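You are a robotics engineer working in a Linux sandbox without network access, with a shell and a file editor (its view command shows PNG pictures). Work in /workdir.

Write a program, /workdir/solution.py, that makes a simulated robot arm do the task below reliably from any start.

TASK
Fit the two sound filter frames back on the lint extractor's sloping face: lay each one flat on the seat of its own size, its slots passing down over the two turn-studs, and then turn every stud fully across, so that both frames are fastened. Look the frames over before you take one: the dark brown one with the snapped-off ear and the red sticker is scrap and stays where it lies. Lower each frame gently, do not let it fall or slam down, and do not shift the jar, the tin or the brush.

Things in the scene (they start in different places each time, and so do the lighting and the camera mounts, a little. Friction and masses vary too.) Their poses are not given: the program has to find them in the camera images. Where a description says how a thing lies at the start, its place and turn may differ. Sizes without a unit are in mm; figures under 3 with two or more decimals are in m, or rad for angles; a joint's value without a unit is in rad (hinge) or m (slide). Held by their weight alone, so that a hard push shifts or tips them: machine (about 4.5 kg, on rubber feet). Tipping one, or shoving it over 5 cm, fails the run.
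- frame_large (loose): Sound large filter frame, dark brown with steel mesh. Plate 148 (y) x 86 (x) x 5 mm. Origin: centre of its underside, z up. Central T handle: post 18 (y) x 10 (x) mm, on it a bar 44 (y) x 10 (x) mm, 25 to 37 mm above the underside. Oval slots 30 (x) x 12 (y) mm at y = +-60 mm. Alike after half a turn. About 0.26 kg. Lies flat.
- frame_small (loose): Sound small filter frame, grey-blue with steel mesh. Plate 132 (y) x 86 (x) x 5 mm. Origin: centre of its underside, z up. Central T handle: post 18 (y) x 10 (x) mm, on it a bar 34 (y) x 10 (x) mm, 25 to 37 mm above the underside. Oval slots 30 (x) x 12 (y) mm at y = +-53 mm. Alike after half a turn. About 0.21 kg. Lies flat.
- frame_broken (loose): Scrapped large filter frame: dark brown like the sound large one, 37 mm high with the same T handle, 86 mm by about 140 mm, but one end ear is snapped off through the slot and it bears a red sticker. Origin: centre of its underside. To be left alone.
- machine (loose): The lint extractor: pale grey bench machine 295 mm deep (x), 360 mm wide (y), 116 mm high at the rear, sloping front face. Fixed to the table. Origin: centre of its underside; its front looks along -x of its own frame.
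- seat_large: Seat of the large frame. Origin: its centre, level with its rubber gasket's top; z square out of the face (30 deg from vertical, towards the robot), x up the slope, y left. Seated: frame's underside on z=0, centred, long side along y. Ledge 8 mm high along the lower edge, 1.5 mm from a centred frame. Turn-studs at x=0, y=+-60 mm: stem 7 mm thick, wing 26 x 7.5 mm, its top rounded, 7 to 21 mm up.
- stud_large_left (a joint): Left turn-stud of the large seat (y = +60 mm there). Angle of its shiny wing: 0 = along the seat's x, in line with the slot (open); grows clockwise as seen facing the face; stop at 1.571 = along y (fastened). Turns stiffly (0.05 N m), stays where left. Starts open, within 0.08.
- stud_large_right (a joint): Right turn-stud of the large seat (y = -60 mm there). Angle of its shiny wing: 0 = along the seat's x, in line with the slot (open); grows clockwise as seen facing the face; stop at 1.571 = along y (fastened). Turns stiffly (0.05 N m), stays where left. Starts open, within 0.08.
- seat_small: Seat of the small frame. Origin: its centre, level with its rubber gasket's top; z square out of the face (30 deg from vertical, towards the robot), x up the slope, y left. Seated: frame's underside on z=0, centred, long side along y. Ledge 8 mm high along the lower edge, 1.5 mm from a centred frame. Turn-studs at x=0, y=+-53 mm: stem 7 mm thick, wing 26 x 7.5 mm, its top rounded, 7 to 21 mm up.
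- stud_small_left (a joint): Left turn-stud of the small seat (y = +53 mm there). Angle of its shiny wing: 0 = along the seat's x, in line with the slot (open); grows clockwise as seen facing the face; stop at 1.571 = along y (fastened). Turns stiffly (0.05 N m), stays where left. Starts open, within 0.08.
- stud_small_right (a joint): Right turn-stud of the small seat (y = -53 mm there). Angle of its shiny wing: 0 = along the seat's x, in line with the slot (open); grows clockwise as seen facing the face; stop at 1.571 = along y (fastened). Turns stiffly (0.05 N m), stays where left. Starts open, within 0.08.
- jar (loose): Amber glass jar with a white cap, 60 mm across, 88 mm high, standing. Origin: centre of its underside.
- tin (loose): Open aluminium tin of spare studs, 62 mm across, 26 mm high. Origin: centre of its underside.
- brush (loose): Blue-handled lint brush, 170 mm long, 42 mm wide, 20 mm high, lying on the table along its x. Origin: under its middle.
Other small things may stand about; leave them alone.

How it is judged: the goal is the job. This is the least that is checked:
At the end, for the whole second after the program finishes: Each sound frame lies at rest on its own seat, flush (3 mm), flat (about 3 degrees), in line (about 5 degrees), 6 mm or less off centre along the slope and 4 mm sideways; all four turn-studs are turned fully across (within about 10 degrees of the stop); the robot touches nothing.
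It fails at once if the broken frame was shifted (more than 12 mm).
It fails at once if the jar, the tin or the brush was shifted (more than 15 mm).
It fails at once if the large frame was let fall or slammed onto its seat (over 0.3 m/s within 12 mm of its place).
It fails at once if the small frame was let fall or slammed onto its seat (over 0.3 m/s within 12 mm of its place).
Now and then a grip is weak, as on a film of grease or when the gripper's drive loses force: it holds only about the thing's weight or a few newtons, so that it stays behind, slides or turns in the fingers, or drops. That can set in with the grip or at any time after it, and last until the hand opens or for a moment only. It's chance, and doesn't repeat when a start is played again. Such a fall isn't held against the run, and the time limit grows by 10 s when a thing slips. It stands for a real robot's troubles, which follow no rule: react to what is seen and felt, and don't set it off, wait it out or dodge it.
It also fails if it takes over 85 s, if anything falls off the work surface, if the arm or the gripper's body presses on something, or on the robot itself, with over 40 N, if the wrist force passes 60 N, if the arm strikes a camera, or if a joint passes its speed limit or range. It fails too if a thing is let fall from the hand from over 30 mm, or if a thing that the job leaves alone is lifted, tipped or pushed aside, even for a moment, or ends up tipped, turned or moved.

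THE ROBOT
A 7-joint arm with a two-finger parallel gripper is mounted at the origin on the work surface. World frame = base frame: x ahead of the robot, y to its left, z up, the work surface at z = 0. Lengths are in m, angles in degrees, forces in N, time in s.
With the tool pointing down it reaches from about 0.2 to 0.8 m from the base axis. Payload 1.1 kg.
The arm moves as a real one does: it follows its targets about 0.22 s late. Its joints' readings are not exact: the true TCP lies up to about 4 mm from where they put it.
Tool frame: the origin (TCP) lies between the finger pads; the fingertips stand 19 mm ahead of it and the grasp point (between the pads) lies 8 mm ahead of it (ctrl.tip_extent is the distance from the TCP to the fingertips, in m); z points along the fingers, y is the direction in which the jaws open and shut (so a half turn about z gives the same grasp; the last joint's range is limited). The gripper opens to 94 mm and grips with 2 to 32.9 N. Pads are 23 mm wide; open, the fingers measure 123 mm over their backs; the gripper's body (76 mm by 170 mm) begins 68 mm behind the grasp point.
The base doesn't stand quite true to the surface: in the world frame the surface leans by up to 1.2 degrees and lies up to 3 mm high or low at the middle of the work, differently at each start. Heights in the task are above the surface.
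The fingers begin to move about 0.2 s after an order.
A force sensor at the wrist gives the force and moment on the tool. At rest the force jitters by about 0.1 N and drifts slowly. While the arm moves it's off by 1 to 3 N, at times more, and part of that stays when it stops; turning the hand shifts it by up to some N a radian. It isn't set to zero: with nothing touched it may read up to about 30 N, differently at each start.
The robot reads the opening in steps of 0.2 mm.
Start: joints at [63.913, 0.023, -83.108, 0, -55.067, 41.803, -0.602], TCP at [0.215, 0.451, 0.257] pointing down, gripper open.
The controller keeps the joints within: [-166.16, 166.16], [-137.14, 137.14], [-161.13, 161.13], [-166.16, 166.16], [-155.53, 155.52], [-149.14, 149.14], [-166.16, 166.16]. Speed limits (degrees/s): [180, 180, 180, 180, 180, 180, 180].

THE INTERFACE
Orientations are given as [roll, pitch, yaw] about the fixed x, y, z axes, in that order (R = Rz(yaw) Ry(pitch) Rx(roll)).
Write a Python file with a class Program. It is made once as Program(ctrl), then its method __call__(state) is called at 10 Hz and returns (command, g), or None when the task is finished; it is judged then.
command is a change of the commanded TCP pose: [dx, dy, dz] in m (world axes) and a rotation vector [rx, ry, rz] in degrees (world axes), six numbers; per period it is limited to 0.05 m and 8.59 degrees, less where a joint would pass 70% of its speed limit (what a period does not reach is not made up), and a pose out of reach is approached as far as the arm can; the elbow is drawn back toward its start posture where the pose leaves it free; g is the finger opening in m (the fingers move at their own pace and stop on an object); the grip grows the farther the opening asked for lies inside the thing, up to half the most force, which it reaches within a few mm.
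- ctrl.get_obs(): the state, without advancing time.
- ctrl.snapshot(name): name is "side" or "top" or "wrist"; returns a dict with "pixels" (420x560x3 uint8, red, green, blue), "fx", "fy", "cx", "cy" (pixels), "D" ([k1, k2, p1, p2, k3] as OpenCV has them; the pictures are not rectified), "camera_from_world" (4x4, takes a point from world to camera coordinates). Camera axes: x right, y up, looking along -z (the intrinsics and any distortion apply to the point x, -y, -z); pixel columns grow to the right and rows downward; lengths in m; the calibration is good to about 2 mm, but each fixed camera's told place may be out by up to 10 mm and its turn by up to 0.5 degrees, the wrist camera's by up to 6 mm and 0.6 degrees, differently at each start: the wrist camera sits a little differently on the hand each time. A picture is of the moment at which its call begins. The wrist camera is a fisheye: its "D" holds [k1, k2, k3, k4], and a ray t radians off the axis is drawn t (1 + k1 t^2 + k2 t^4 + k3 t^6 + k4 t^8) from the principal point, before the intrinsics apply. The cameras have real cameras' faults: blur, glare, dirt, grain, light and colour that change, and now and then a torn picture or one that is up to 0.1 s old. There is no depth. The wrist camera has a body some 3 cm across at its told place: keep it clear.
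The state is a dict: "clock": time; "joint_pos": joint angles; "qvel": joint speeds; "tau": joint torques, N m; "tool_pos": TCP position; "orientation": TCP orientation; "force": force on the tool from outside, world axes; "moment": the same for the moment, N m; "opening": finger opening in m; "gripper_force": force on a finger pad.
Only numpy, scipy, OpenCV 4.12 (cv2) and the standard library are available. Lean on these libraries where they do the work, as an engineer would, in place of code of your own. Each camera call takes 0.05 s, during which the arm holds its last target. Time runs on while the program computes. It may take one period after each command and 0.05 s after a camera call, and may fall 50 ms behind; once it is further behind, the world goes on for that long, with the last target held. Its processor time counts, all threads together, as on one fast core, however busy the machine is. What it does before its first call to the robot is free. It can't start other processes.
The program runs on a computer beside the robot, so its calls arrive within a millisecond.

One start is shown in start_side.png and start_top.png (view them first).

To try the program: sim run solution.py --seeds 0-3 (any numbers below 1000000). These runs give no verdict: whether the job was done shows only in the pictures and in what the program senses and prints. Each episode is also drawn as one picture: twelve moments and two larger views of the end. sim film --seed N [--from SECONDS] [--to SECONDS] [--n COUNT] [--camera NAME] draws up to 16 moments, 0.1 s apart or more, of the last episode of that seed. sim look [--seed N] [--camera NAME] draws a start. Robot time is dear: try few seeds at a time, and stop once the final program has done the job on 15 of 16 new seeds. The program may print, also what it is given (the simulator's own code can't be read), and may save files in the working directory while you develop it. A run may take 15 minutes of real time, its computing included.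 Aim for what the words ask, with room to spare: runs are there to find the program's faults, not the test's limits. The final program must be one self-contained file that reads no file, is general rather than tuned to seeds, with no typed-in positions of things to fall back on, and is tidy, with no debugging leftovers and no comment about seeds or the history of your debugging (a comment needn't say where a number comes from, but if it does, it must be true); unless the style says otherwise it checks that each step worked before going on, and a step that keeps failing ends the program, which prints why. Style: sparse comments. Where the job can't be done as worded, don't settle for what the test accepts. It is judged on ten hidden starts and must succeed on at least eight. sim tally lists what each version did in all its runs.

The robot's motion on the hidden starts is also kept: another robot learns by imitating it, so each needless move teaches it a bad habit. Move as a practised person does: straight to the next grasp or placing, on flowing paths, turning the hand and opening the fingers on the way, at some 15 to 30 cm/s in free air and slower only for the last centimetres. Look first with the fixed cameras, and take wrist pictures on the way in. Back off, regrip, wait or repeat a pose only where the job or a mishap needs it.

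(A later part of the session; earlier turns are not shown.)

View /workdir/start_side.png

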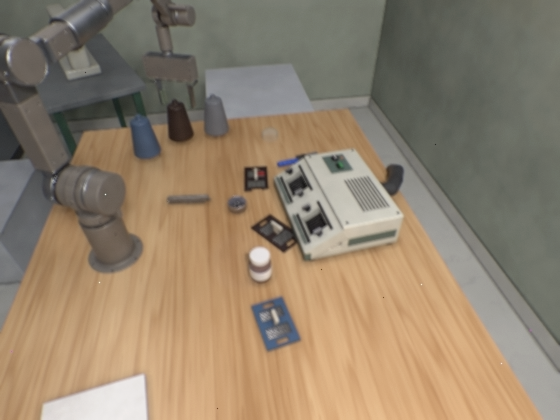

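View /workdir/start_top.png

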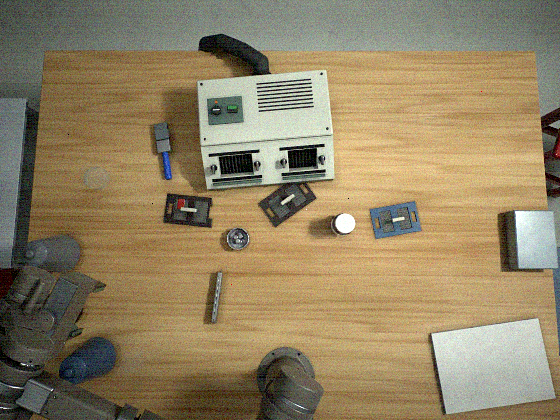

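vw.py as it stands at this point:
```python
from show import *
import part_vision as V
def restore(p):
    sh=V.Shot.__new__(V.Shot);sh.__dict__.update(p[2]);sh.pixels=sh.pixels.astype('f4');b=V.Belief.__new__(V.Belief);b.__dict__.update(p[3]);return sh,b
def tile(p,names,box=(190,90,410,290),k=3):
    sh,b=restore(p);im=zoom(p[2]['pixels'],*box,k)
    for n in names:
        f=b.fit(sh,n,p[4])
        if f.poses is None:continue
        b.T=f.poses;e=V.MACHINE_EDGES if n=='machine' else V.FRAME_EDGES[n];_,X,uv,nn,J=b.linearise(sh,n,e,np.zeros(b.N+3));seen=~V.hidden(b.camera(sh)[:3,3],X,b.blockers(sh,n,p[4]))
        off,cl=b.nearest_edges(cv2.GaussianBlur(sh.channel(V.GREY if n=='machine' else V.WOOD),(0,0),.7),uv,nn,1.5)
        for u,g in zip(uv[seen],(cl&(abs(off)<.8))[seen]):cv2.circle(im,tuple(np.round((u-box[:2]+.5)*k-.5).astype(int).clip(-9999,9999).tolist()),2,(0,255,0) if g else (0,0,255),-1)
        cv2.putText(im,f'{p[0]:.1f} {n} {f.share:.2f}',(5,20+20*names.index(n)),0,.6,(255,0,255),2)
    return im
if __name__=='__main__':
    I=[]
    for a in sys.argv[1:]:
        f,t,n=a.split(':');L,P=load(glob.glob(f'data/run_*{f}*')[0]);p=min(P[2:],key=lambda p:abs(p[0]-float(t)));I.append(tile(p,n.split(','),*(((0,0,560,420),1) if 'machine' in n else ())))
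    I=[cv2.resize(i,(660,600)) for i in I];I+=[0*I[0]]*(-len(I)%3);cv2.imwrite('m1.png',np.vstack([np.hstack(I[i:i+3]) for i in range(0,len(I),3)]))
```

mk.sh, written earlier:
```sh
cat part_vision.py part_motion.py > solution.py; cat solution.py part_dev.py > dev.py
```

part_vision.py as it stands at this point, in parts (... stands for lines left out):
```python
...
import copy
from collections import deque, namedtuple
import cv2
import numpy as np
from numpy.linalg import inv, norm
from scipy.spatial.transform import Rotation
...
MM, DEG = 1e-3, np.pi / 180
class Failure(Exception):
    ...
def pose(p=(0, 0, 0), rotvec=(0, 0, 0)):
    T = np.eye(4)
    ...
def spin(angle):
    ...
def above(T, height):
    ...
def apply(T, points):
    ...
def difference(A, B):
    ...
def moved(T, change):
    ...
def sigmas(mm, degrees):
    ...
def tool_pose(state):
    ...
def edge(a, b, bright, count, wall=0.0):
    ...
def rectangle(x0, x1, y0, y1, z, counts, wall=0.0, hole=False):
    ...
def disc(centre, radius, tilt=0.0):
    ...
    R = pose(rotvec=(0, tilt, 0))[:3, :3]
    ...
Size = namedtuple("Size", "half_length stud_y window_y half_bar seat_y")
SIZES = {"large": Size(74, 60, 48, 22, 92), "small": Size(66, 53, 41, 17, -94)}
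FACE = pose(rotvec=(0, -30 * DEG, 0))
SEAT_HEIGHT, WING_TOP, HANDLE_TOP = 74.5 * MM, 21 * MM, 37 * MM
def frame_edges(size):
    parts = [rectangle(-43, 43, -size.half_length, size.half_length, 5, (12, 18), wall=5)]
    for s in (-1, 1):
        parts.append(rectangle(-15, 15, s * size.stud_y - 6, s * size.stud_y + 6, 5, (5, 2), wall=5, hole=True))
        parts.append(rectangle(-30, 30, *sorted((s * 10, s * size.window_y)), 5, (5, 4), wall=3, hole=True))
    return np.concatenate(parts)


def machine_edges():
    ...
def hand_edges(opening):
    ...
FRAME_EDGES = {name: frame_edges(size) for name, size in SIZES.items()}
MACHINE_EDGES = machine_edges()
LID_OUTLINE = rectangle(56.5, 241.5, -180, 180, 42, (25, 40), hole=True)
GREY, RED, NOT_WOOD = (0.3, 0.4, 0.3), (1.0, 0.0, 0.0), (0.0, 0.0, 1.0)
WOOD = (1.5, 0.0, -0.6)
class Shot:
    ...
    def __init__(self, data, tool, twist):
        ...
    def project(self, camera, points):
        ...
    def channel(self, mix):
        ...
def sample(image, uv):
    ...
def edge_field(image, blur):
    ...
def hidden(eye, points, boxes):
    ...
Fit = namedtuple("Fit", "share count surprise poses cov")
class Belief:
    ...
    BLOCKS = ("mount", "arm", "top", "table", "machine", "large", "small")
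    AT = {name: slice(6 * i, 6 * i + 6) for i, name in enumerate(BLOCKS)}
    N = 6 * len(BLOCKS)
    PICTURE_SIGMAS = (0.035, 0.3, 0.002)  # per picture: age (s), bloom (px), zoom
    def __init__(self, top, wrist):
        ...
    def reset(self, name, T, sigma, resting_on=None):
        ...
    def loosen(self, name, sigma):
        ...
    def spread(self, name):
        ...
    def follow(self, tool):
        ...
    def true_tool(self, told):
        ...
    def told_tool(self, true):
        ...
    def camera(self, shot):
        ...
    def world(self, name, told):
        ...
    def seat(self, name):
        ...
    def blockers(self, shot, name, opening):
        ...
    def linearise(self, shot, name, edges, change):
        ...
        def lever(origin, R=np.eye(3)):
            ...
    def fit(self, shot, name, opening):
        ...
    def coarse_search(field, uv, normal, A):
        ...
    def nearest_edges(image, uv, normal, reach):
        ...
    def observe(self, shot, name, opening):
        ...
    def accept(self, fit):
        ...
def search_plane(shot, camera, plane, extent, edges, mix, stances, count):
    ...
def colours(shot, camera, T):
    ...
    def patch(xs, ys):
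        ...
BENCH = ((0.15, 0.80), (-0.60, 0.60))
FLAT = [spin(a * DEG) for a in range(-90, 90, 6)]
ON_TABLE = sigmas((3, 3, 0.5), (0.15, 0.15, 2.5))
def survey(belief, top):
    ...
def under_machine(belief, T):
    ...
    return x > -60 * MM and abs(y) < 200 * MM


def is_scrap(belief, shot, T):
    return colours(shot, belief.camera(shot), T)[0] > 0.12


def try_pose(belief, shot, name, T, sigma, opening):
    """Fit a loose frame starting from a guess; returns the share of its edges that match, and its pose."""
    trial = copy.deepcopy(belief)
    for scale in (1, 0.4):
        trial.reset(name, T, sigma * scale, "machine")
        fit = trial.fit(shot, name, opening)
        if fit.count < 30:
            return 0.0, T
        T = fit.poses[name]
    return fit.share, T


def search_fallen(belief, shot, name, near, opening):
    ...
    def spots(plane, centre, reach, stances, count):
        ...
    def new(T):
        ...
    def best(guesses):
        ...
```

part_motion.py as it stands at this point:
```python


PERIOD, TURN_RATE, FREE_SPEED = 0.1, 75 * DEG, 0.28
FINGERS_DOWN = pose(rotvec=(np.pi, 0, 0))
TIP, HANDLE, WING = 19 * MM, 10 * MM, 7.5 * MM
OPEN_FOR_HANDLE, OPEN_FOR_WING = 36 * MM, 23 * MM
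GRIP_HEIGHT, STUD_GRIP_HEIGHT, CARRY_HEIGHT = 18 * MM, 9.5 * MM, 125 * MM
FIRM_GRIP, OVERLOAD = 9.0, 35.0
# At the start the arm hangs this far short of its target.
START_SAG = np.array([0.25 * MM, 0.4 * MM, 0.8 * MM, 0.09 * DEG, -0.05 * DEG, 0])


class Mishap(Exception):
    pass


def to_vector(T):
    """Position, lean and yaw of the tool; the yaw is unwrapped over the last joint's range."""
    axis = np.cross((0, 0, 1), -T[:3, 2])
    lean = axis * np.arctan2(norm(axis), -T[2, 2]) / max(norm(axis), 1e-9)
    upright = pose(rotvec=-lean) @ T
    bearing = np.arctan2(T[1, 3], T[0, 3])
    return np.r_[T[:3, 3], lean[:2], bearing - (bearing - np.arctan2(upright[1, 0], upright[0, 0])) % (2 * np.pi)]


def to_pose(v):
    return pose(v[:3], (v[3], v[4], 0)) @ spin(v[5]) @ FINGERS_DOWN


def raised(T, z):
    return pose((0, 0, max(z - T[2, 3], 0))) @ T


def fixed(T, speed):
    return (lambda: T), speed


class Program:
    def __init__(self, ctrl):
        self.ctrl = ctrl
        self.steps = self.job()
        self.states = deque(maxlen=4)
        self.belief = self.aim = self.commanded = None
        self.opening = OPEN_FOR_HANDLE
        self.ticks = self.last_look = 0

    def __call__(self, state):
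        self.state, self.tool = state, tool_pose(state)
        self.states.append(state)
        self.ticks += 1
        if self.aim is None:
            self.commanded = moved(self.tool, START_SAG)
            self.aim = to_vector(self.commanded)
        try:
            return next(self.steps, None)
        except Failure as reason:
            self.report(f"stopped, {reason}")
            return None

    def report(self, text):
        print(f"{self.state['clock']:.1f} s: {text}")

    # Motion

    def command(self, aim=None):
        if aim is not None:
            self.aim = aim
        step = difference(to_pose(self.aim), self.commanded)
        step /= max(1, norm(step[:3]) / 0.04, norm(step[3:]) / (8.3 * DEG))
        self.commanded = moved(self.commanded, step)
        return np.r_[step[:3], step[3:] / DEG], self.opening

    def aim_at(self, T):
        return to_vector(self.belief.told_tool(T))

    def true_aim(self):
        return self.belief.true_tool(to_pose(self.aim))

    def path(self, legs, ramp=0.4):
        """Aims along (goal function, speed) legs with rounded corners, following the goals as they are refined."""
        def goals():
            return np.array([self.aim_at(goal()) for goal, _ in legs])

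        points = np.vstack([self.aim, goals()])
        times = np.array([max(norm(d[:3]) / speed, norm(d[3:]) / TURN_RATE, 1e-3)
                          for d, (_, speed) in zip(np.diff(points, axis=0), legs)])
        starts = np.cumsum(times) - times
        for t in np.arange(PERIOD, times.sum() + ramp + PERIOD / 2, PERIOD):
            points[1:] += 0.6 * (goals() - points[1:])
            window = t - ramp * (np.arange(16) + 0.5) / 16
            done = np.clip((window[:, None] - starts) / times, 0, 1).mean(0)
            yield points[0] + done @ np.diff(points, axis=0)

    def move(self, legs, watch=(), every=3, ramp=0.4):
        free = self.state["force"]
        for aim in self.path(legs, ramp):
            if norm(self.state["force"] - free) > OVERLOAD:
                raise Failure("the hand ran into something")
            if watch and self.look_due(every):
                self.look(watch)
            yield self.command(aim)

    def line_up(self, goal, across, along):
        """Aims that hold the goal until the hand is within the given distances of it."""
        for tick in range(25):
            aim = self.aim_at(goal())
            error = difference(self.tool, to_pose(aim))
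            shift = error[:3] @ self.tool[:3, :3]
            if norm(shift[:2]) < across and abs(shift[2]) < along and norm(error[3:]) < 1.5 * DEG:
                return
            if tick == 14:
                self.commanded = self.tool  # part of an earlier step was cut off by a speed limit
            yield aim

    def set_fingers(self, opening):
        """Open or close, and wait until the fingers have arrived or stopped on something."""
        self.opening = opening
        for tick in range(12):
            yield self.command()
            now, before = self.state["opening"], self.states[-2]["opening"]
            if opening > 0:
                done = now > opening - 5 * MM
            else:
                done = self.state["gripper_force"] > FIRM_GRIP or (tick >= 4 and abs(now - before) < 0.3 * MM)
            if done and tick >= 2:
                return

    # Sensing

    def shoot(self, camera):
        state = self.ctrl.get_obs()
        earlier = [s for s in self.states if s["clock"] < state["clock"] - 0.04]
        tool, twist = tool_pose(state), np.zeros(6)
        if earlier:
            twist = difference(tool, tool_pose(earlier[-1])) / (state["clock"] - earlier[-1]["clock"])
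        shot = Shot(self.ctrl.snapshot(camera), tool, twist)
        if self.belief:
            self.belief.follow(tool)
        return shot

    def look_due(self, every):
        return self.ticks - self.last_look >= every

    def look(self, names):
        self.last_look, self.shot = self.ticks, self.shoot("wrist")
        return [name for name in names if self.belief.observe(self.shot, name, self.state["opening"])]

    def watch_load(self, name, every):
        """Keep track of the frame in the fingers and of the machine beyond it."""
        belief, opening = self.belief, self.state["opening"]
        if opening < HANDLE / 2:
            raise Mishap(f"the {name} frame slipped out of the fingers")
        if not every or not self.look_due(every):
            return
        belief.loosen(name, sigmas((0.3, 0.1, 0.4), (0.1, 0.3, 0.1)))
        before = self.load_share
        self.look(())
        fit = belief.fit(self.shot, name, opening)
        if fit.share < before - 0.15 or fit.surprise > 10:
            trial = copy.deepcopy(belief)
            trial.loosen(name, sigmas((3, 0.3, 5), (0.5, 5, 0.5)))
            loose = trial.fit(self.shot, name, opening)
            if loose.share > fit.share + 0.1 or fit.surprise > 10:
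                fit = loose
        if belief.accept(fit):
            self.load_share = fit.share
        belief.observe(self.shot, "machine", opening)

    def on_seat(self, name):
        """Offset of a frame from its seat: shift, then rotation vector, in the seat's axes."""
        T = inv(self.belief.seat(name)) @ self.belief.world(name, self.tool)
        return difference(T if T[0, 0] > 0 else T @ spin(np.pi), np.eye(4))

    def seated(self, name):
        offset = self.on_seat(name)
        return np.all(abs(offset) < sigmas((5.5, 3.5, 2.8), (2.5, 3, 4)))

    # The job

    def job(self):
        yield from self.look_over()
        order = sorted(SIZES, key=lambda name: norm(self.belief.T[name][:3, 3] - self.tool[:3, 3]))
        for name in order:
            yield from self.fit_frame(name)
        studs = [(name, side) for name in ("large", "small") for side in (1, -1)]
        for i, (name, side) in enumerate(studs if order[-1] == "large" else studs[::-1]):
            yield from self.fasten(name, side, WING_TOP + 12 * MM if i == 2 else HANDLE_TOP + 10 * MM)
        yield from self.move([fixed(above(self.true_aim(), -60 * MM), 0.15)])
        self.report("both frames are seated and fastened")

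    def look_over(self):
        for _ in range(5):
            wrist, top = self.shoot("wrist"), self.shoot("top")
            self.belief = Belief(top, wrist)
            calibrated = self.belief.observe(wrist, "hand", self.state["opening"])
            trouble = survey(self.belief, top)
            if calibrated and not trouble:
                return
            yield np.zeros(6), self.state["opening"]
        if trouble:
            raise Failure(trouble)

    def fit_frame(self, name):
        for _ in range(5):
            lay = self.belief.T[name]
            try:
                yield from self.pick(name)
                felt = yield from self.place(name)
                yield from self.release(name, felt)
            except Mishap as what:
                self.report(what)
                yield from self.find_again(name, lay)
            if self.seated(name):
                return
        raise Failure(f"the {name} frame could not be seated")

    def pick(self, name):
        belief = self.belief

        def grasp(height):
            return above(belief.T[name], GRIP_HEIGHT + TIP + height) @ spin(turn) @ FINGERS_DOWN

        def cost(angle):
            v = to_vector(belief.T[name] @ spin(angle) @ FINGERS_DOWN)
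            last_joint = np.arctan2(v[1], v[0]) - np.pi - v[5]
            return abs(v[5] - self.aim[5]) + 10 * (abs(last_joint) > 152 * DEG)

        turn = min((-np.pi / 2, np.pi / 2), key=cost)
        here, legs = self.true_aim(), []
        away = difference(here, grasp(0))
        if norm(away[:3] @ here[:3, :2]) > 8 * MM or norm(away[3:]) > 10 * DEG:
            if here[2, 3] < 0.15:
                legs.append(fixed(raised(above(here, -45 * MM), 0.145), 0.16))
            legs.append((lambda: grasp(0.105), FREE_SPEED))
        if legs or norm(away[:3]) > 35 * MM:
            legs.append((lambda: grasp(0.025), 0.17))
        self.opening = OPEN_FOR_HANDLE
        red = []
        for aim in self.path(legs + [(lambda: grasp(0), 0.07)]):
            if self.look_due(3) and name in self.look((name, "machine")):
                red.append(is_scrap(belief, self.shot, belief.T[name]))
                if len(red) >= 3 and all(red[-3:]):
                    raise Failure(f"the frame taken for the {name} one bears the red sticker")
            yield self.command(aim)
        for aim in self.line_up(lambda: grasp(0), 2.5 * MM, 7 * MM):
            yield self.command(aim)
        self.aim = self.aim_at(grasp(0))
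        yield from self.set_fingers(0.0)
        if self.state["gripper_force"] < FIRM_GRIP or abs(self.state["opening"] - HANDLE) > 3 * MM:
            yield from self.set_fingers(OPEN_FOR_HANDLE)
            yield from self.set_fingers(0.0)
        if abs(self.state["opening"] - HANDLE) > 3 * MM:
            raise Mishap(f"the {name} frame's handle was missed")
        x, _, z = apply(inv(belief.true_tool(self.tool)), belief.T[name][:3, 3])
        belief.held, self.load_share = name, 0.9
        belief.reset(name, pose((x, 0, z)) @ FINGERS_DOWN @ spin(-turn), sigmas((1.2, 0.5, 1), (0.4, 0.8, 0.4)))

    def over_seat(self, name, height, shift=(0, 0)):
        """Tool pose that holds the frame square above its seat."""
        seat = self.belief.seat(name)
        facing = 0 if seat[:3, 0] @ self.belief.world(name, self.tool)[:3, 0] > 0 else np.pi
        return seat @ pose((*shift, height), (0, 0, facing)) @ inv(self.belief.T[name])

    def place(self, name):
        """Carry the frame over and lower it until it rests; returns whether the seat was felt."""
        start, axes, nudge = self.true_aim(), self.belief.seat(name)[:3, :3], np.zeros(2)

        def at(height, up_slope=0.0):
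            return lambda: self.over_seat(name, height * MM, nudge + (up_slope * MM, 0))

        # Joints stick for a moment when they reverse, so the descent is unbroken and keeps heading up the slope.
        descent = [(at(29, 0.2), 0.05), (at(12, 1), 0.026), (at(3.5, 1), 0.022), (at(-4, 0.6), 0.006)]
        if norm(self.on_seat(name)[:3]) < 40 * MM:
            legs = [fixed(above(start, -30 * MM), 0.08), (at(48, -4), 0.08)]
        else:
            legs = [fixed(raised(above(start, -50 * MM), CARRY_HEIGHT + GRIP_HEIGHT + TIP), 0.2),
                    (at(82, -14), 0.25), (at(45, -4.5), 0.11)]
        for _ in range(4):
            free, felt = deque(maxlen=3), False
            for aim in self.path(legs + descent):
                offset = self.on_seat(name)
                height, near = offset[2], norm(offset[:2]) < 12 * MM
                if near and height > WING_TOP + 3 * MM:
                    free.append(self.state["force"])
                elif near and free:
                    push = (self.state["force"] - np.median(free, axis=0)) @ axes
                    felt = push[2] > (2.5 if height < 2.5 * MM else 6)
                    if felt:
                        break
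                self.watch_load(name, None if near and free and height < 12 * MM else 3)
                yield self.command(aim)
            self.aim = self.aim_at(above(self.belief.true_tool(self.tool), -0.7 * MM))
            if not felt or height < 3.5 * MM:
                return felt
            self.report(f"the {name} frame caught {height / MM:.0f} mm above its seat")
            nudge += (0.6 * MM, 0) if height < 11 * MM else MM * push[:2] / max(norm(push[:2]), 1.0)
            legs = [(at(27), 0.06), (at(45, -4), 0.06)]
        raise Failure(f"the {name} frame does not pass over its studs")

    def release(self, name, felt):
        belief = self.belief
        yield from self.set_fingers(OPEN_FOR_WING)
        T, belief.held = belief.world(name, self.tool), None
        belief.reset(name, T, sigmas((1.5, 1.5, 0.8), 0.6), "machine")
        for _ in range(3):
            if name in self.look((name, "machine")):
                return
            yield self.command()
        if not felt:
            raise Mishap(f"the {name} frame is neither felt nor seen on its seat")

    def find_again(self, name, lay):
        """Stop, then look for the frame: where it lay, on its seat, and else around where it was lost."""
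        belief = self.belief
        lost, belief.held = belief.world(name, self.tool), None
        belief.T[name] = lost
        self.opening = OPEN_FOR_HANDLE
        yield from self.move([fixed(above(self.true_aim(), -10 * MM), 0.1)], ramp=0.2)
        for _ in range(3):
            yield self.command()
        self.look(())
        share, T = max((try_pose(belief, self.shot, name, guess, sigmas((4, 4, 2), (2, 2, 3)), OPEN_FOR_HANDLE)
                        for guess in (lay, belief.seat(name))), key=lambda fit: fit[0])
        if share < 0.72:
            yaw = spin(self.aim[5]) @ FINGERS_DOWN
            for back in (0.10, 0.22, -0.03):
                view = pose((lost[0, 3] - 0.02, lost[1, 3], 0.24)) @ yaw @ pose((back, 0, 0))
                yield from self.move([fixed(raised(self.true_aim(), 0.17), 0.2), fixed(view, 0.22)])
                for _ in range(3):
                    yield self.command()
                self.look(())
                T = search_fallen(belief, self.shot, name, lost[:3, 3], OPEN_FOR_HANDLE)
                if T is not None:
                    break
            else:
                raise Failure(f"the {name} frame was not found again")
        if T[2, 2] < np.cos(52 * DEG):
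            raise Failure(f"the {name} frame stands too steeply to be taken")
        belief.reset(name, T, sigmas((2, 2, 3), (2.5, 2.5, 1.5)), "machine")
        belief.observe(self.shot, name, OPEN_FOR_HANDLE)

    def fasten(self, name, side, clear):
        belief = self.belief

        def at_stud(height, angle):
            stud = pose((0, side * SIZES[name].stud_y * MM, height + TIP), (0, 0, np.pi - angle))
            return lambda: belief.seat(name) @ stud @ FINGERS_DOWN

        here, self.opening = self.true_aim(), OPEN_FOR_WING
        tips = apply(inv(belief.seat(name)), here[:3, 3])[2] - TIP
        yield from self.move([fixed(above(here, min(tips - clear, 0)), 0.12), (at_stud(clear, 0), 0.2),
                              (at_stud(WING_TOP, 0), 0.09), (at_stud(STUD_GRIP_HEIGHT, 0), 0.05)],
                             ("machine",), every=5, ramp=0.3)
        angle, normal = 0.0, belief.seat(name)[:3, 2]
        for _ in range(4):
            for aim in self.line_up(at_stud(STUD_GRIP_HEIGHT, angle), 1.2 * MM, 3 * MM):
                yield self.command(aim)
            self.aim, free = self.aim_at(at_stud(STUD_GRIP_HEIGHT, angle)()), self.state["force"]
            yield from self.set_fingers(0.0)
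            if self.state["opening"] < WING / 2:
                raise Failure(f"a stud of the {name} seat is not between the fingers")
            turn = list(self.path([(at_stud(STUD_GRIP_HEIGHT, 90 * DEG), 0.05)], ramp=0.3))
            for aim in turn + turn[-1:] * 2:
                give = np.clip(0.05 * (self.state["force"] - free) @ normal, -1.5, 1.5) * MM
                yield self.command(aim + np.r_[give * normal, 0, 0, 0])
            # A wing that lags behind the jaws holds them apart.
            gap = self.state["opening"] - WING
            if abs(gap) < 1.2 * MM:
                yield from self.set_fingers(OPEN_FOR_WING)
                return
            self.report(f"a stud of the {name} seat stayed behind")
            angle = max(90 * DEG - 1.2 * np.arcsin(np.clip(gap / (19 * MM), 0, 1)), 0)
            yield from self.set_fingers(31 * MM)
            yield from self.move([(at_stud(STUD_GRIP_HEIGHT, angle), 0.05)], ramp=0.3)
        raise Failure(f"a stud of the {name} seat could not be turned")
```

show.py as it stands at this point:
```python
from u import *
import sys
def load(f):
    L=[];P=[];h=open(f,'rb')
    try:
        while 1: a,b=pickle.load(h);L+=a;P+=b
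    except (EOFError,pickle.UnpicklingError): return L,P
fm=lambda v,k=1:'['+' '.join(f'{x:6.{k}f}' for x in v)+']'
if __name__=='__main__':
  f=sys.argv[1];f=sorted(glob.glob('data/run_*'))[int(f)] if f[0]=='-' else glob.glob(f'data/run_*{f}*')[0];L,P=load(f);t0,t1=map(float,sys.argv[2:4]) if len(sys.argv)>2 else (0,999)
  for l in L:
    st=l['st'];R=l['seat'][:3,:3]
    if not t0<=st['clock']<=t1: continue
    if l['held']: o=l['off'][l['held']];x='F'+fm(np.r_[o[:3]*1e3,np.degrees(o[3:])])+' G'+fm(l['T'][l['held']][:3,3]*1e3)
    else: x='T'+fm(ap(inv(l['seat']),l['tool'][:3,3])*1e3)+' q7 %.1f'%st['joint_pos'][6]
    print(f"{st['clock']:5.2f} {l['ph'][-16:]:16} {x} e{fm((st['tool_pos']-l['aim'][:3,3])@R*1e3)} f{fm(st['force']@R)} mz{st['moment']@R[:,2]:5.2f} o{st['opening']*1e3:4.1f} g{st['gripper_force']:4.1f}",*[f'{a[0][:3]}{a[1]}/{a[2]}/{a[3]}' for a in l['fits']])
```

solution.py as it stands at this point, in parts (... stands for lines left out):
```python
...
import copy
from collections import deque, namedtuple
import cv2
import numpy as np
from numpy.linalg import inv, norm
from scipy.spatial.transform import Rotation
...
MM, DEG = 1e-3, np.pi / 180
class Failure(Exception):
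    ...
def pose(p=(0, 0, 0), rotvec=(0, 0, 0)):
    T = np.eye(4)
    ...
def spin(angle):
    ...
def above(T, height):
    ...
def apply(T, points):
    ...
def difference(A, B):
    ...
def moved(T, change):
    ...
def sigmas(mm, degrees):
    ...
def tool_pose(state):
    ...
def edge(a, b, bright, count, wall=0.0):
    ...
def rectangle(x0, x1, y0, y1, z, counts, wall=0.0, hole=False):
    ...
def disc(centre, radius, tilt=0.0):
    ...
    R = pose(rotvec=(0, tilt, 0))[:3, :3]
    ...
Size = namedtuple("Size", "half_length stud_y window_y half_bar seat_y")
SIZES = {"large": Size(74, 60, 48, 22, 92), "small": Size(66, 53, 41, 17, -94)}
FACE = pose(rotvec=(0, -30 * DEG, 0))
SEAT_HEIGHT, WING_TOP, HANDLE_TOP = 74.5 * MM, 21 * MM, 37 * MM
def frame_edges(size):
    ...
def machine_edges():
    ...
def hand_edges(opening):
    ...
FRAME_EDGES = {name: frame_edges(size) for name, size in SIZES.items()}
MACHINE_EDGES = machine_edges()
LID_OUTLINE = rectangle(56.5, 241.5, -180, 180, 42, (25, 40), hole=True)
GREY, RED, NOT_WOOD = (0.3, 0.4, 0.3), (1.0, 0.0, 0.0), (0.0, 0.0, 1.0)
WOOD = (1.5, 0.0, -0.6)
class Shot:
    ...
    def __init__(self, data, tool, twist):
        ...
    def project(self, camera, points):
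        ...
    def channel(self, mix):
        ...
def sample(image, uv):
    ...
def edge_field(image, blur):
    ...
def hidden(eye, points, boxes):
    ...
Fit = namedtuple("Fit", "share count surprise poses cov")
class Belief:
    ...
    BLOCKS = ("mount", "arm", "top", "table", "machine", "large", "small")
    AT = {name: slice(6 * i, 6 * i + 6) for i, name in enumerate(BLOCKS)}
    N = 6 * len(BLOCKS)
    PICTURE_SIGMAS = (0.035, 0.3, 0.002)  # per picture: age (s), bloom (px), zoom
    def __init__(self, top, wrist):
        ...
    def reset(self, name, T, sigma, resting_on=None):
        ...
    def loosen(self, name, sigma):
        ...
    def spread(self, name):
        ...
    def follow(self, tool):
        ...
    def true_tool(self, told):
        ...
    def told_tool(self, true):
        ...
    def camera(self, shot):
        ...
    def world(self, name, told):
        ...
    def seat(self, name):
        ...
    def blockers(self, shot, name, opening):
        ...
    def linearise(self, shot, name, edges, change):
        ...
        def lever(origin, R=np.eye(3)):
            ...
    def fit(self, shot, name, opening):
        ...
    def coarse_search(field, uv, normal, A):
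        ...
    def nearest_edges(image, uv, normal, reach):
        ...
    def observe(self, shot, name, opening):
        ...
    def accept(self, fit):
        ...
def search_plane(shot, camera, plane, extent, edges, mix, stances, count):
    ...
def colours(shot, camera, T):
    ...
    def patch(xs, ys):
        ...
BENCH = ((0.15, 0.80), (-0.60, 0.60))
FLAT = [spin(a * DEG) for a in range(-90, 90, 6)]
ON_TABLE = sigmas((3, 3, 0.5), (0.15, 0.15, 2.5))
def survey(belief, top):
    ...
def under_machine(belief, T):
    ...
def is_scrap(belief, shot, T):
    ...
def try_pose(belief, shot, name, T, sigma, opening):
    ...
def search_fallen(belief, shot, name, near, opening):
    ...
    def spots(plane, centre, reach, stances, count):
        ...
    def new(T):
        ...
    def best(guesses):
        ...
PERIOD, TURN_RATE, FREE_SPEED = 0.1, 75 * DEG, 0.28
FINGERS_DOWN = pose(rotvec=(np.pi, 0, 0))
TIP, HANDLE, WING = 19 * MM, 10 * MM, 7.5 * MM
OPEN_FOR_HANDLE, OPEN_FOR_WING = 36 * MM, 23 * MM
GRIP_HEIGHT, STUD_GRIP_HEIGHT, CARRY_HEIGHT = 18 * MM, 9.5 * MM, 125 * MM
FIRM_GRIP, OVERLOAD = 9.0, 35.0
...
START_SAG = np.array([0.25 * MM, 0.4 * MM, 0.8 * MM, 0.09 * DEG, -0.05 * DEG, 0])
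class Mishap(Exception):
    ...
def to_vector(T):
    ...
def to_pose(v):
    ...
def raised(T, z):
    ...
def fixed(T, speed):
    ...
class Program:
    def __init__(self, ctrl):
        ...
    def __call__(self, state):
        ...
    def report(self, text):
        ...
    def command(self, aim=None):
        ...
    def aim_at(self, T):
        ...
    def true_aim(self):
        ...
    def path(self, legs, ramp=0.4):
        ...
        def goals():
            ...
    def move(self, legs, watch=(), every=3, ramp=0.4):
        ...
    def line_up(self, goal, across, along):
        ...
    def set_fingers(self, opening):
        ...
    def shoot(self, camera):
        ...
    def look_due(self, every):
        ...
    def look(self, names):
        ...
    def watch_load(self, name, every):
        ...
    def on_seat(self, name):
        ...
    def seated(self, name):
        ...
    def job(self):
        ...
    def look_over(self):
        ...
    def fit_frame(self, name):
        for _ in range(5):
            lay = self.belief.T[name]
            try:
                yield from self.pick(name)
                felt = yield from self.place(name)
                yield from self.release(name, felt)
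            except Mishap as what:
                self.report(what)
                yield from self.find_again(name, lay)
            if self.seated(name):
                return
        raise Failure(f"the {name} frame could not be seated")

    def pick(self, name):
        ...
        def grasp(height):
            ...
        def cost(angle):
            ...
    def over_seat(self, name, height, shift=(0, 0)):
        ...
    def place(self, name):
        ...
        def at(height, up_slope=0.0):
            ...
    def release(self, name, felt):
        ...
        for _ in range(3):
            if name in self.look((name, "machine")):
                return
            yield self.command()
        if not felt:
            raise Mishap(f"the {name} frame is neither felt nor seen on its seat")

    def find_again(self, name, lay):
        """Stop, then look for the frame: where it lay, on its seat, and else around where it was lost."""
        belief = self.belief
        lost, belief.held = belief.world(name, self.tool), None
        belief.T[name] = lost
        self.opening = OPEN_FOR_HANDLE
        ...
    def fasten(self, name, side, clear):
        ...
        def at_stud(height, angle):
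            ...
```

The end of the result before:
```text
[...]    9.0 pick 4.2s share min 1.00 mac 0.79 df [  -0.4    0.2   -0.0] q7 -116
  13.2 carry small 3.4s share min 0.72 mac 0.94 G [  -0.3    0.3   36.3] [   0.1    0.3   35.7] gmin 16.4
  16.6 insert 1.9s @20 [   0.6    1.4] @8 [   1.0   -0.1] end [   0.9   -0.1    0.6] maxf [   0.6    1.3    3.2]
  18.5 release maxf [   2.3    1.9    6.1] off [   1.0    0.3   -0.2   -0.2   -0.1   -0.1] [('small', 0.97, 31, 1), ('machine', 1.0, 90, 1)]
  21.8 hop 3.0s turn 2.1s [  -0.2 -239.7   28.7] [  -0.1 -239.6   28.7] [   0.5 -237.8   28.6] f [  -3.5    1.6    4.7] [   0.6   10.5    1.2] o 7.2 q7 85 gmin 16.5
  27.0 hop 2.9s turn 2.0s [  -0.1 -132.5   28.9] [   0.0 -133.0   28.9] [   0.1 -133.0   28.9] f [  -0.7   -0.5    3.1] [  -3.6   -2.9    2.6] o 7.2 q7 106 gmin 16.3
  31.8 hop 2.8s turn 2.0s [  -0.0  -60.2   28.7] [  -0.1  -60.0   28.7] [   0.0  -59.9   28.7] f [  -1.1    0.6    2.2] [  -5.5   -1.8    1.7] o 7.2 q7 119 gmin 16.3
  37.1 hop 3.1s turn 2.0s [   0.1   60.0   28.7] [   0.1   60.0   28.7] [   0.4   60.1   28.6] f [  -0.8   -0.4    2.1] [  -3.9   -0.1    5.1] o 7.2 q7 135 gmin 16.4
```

```bash
cd /workdir; python3 - <<'E'
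s=open('part_vision.py').read()
s=s.replace("5, (12, 18), wall=5)","5, (16, 24), wall=5)").replace("5, (5, 2), wall=5","5, (6, 3), wall=5").replace("5, (5, 4), wall=3","5, (7, 6), wall=3")
open('part_vision.py','w').write(s)
s=open('part_motion.py').read()
s=s.replace("sigmas((0.3, 0.1, 0.4), (0.1, 0.3, 0.1))","sigmas((0.2, 0.1, 0.1), (0.1, 0.2, 0.1))")
s=s.replace("if not felt or height < 3.5 * MM:","if not felt or height < 4.3 * MM:")
s=s.replace("sigmas((5.5, 3.5, 2.8), (2.5, 3, 4))","sigmas((5.5, 3.5, 4), (2.5, 2.5, 4))")
s=s.replace("(at(3.5, 1), 0.022)","(at(4, 1), 0.022)").replace("(at(-4, 0.6), 0.006)","(at(-4, 0.6), 0.007)")
open('part_motion.py','w').write(s)
E
cat > part_drop.py <<'E'

_Q = Program
class Program(_Q):
    fired = None; done = 0
    def fit_frame(s, name):
        yield from super().fit_frame(name)
        if s.fired is not None:
            s.report(f'TEST seated {s.on_seat(name).round(4)}'); raise Failure('test over')
    def __call__(s, st):
        if s.ticks == 0:
            s.dist = DISTS[int(abs(st['force'][0]) * 1e4) % len(DISTS)]
        if s.fired is not None and s.ticks - s.fired < 5 and s.ticks - s.fired >= 3:
            st = dict(st, opening=0.001)
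        r = super().__call__(st)
        b = s.belief
        if r and s.fired is None and b.held:
            o = s.on_seat(b.held)
            if norm(o[:3]) < s.dist and b.world(b.held, s.tool)[2, 3] > .05:
                s.fired = s.ticks; s.report(f'TEST drop {b.held} at {o[:3].round(3)}')
        if r and s.fired is not None and s.ticks - s.fired < 2: r = r[0], 0.016
        return r
E
sh mk.sh; (cat dev.py; echo "DISTS=[.3,.2,.16,.13,.11,.09,.06]"; cat part_drop.py) > drop.py; sim run drop.py --seeds 6-11 | grep -v drawn
```

```text
seed 6: ran (26.99 s, 4.49 s of it while the program computed)
  peaks (forces smoothed over 0.04 s; joint_speed as a share of its limit): {'wrist_N': 16.93, 'joint_speed': 0.41}
  printed:
    /workdir/data/run_215266_13251.pkl
    6.6 s: TEST drop large at [-0.01   0.     0.078]
    7.1 s: the large frame slipped out of the fingers
    14.8 s: the large frame's handle was missed
    25.6 s: TEST seated [ 0.0008 -0.0003  0.0019  0.0007 -0.0054 -0.0001]
    25.6 s: stopped, test over
seed 7: stopped at 12.40 s: the arm or the gripper's body pressed on something with over 40 N (gripper body/arm wrist3 on machine_c8) (12.4 s, 2.67 s of it while the program computed)
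  peaks (forces smoothed over 0.04 s; joint_speed as a share of its limit): {'wrist_N': 42.79, 'joint_speed': 0.36}
  printed:
    /workdir/data/run_215266_13249.pkl
    6.5 s: TEST drop small at [-0.029  0.021  0.088]
    7.0 s: the small frame slipped out of the fingers
seed 8: ran (17.87 s, 1.12 s of it while the program computed)
  peaks (forces smoothed over 0.04 s; joint_speed as a share of its limit): {'wrist_N': 17.35, 'joint_speed': 0.33}
  printed:
    /workdir/data/run_215266_13247.pkl
    6.5 s: TEST drop large at [-0.018 -0.008  0.08 ]
    7.0 s: the large frame slipped out of the fingers
    16.5 s: TEST seated [ 0.0013  0.0003  0.0001 -0.0017 -0.0023  0.0036]
    16.5 s: stopped, test over
seed 9: ran (14.29 s, 0.74 s of it while the program computed)
  peaks (forces smoothed over 0.04 s; joint_speed as a share of its limit): {'wrist_N': 16.89, 'joint_speed': 0.43}
  printed:
    /workdir/data/run_215266_13248.pkl
    4.6 s: TEST drop large at [-0.115  0.253  0.057]
    5.1 s: the large frame slipped out of the fingers
    12.9 s: TEST seated [ 0.0004  0.0004  0.002  -0.0019 -0.0023  0.0024]
    12.9 s: stopped, test over
seed 10: stopped at 15.51 s: the arm or the gripper's body pressed on something with over 40 N (gripper body/arm wrist3 on machine_c8) (15.51 s, 2.88 s of it while the program computed)
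  peaks (forces smoothed over 0.04 s; joint_speed as a share of its limit): {'wrist_N': 44.64, 'joint_speed': 0.43}
  printed:
    /workdir/data/run_215293_18815.pkl
    5.6 s: the large frame slipped out of the fingers
    9.4 s: TEST drop large at [-0.046 -0.039  0.097]
    9.9 s: the large frame slipped out of the fingers
seed 11: stopped at 15.94 s: the arm or the gripper's body pressed on something with over 40 N (gripper body/arm wrist3 on machine_c8) (15.94 s, 4.39 s of it while the program computed)
  peaks (forces smoothed over 0.04 s; joint_speed as a share of its limit): {'wrist_N': 43.82, 'joint_speed': 0.33}
  printed:
    /workdir/data/run_215296_19319.pkl
    6.5 s: TEST drop small at [-0.016  0.009  0.082]
    7.0 s: the small frame slipped out of the fingers
6 run
```

```bash
cd /workdir; cat > vd.py <<'E'
from vw import *
I=[]
for f in sys.argv[1:]:
    L,P=load(glob.glob(f'data/run_*{f}*')[0]);print(f)
    for i,l in enumerate(L[:-1]):
        if 'find_again' in l['ph'] and 'find_again' not in L[i+1]['ph'] or ('find_again' in l['ph'] and l['fits']):
            m=L[i+1] if 'find_again' not in L[i+1]['ph'] else l;t=m['st']['clock'];p=min(P[2:],key=lambda p:abs(p[0]-t));sh,b=restore(p);n=[a[0] for a in m['fits']][0];b.T=m['T'];b.held=None
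            T=inv(b.T['machine'])@b.T[n];print('  ',round(t,1),n,fm(T[:3,3]*1e3),'normal',fm(T[:3,2],2),[a[1] for a in m['fits']])
            im=p[2]['pixels'][...,::-1].copy()
            for u in b.linearise(sh,n,V.FRAME_EDGES[n],np.zeros(b.N+3))[2]:cv2.circle(im,tuple(np.round(u).astype(int).clip(-9999,9999).tolist()),1,(0,255,0),-1)
            I.append(cv2.putText(im,f'{f} {t:.1f}',(5,410),0,.7,(0,255,0),2))
I+=[0*I[0]]*(-len(I)%4);cv2.imwrite('m1.png',np.vstack([np.hstack(I[i:i+4]) for i in range(0,len(I),4)]))
E
python3 vd.py 13251 13249 13247 13248 18815 19319
```

View /workdir/m1.png

```text
13251
   7.7 large [ -23.9   94.1   30.8] normal [ -0.50   0.00   0.87] [0.11, 0.55, 0.5]
   9.1 large [  -3.2   99.7    5.4] normal [ -0.53  -0.00   0.85] [0.65, 0.65, 0.47, 0.48, 0.63, 0.7, 0.43, 0.44, 0.35, 0.33, 0.68, 0.68, 0.38, 0.36, 0.62, 0.65, 0.7]
   15.4 large [  -3.2   99.8    5.3] normal [ -0.54  -0.00   0.84] [0.45, 0.34, 0.47]
   17.0 large [ -77.4  103.3  -46.5] normal [ -0.45  -0.01   0.89] [0.5, 0.5, 0.46, 0.46, 0.66, 0.68, 0.33, 0.37, 0.33, 0.35, 0.44, 0.41, 0.62, 0.67, 0.38, 0.37, 0.68]
13249
   7.6 small [ -33.2  -94.0   41.1] normal [ -0.50   0.00   0.87] [0.26, 0.26, 0.5, 0.6]
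   9.0 small [-117.9  -88.9  -45.7] normal [  0.64   0.02   0.77] [0.53, 0.53, 0.51, 0.52, 0.3, 0.3, 0.23, 0.21, 0.34, 0.37, 0.88, 0.9, 0.86, 0.89, 0.45, 0.49, 0.89]
13247
   7.6 large [ -26.5   94.7   30.1] normal [ -0.50  -0.00   0.87] [0.17, 0.64, 0.57]
   9.1 large [-100.1  103.0  -75.1] normal [  0.03  -0.00   1.00] [0.84, 0.84, 0.54, 0.55, 0.53, 0.52, 0.48, 0.5, 0.39, 0.41, 0.84]
13248
   5.7 large [-121.4  337.9  -73.6] normal [  0.00   0.00   1.00] [0.96, 0.96, 0.0, 0.96]
18815
   6.2 large [-152.1    1.2  -73.7] normal [  0.00   0.01   1.00] [0.88, 0.88, 0.38, 0.35, 0.88]
   10.5 large [ -36.5   89.3   58.8] normal [ -0.50   0.00   0.86] [0.12, 0.58, 0.59]
   11.9 large [-114.9   93.2  -45.0] normal [  0.64  -0.01   0.76] [0.48, 0.47, 0.38, 0.39, 0.49, 0.47, 0.49, 0.46, 0.26, 0.3, 0.94, 0.94, 0.45, 0.46, 0.44, 0.48, 0.94]
19319
   7.6 small [ -25.9  -94.7   30.9] normal [ -0.49   0.00   0.87] [0.0, 0.49]
   9.1 small [ -25.9  -94.7   30.9] normal [ -0.49   0.00   0.87] [0.56, 0.55, 0.38, 0.37, 0.27, 0.26, 0.43, 0.42, 0.19, 0.23, 0.57, 0.58, 0.55, 0.56, 0.55, 0.56]
   12.2 small [-108.8  -91.0  -48.6] normal [  0.64   0.04   0.77] [0.35, 0.44, 0.37, 0.34, 0.19, 0.48, 0.52, 0.31, 0.3, 0.47, 0.47, 0.49, 0.47, 0.82, 0.85, 0.87]
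```

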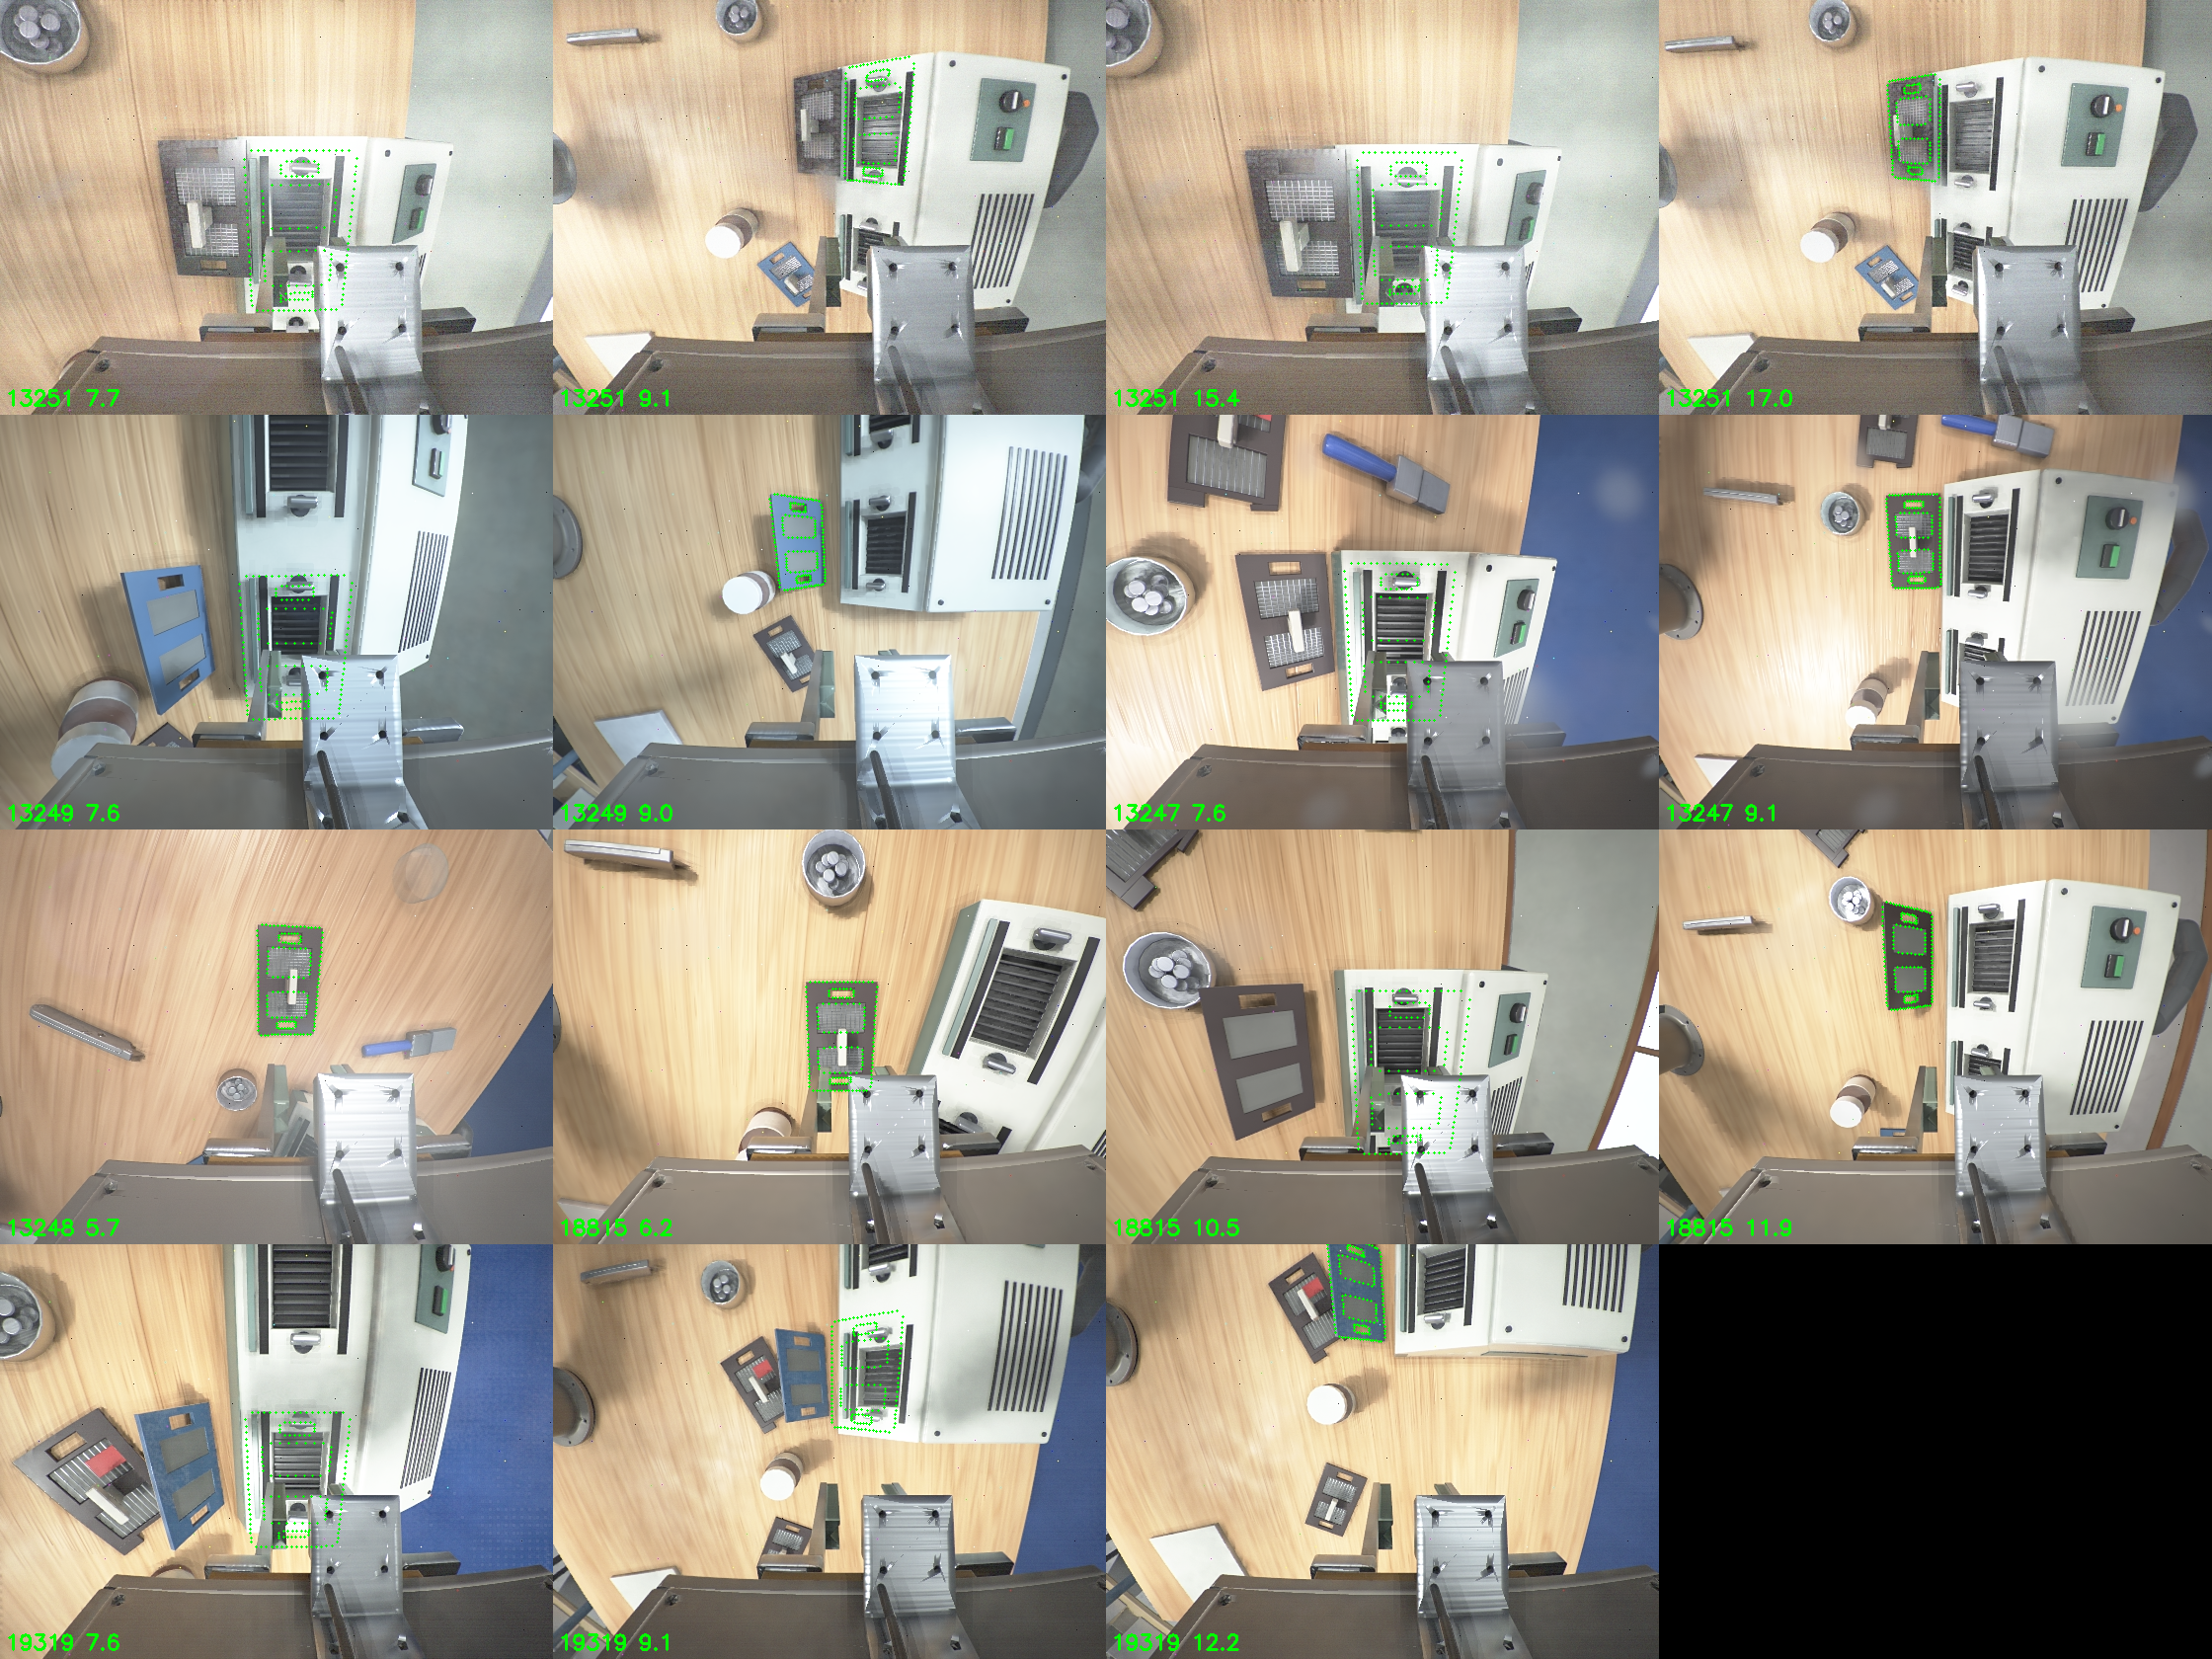

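```bash
cd /workdir; python3 - <<'E'
s=open('part_vision.py').read()
s=s.replace('''def try_pose(''','''def handle_contrast(belief, shot, T):
    """How much brighter the handle's bar is than what lies beside it; about zero if the frame is upside down."""
    points = np.array([(x, y, 35) for x in (-17, 0, 17) for y in range(-13, 14, 2)]) * MM
    uv = shot.project(belief.camera(shot), apply(T, points)).reshape(3, -1, 2)
    left, bar, right = sample(shot.channel(RED), uv)
    return float(np.median((bar - np.maximum(left, right)) / (bar + 10)))


def try_pose(''')
open('part_vision.py','w').write(s)
E
cat > t_h.py <<'E'
from vw import *
for f in sorted(glob.glob('data/run_*'))[2:]:
    L,P=load(f);out=[]
    for i,l in enumerate(L):
        if l['ph'].endswith('pick') and l['fits'] and l['fits'][0][0]!='hand' and l['fits'][0][1]>.55 and l['fits'][0][0] in V.SIZES:
            p=[p for p in P if p[0]==l['st']['clock']][-1];sh,b=restore(p);b.T=l['T'];T=b.T[l['fits'][0][0]]
            if np.linalg.norm(sh.twist[:3])<.12:out.append('%.2f/%.2f'%(V.handle_contrast(b,sh,T),V.colours(sh,b.camera(sh),T)[0]))
            elif V.colours(sh,b.camera(sh),T)[0]>.07:out.append('(%.2f)'%V.colours(sh,b.camera(sh),T)[0])
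    print(f[-9:-4],*out)
E
python3 t_h.py
```

```text
15174 0.00/0.01 0.28/0.01 0.18/0.00 0.17/0.01 0.26/0.00 -0.02/0.00 0.40/0.01 0.08/0.00
15172 -0.01/0.02 0.29/0.00 0.26/0.00 0.37/0.00
15171 0.16/0.01 0.18/0.00 -0.15/0.01 0.15/0.01
29291 -0.01/0.01 0.29/0.00 0.27/0.00 0.27/0.00 0.27/0.01 0.26/0.01 0.34/0.00
29295 0.26/0.01 -0.18/0.01 0.11/0.01
29298 0.32/0.01 0.14/0.01 -0.10/0.01 0.52/0.01 0.15/0.01
29299 0.26/0.01 0.22/0.01 0.00/0.01 -0.03/0.01
13247 0.04/0.01 0.33/0.00 -0.04/0.00 0.56/0.01 0.56/0.01 0.30/0.00
13248 0.26/0.00 0.03/0.01 0.50/0.00 0.50/0.00 0.38/0.01 0.28/0.01
13249 -0.01/0.01 -0.05/0.00 -0.11/0.00
13251 -0.14/0.01 -0.32/0.01 -0.08/0.02 0.27/0.01
18815 0.29/0.01 0.47/0.00 0.46/0.01 0.27/0.01 -0.18/0.00 -0.03/0.00
19319 0.31/0.02 0.31/0.01 -0.06/0.01
```

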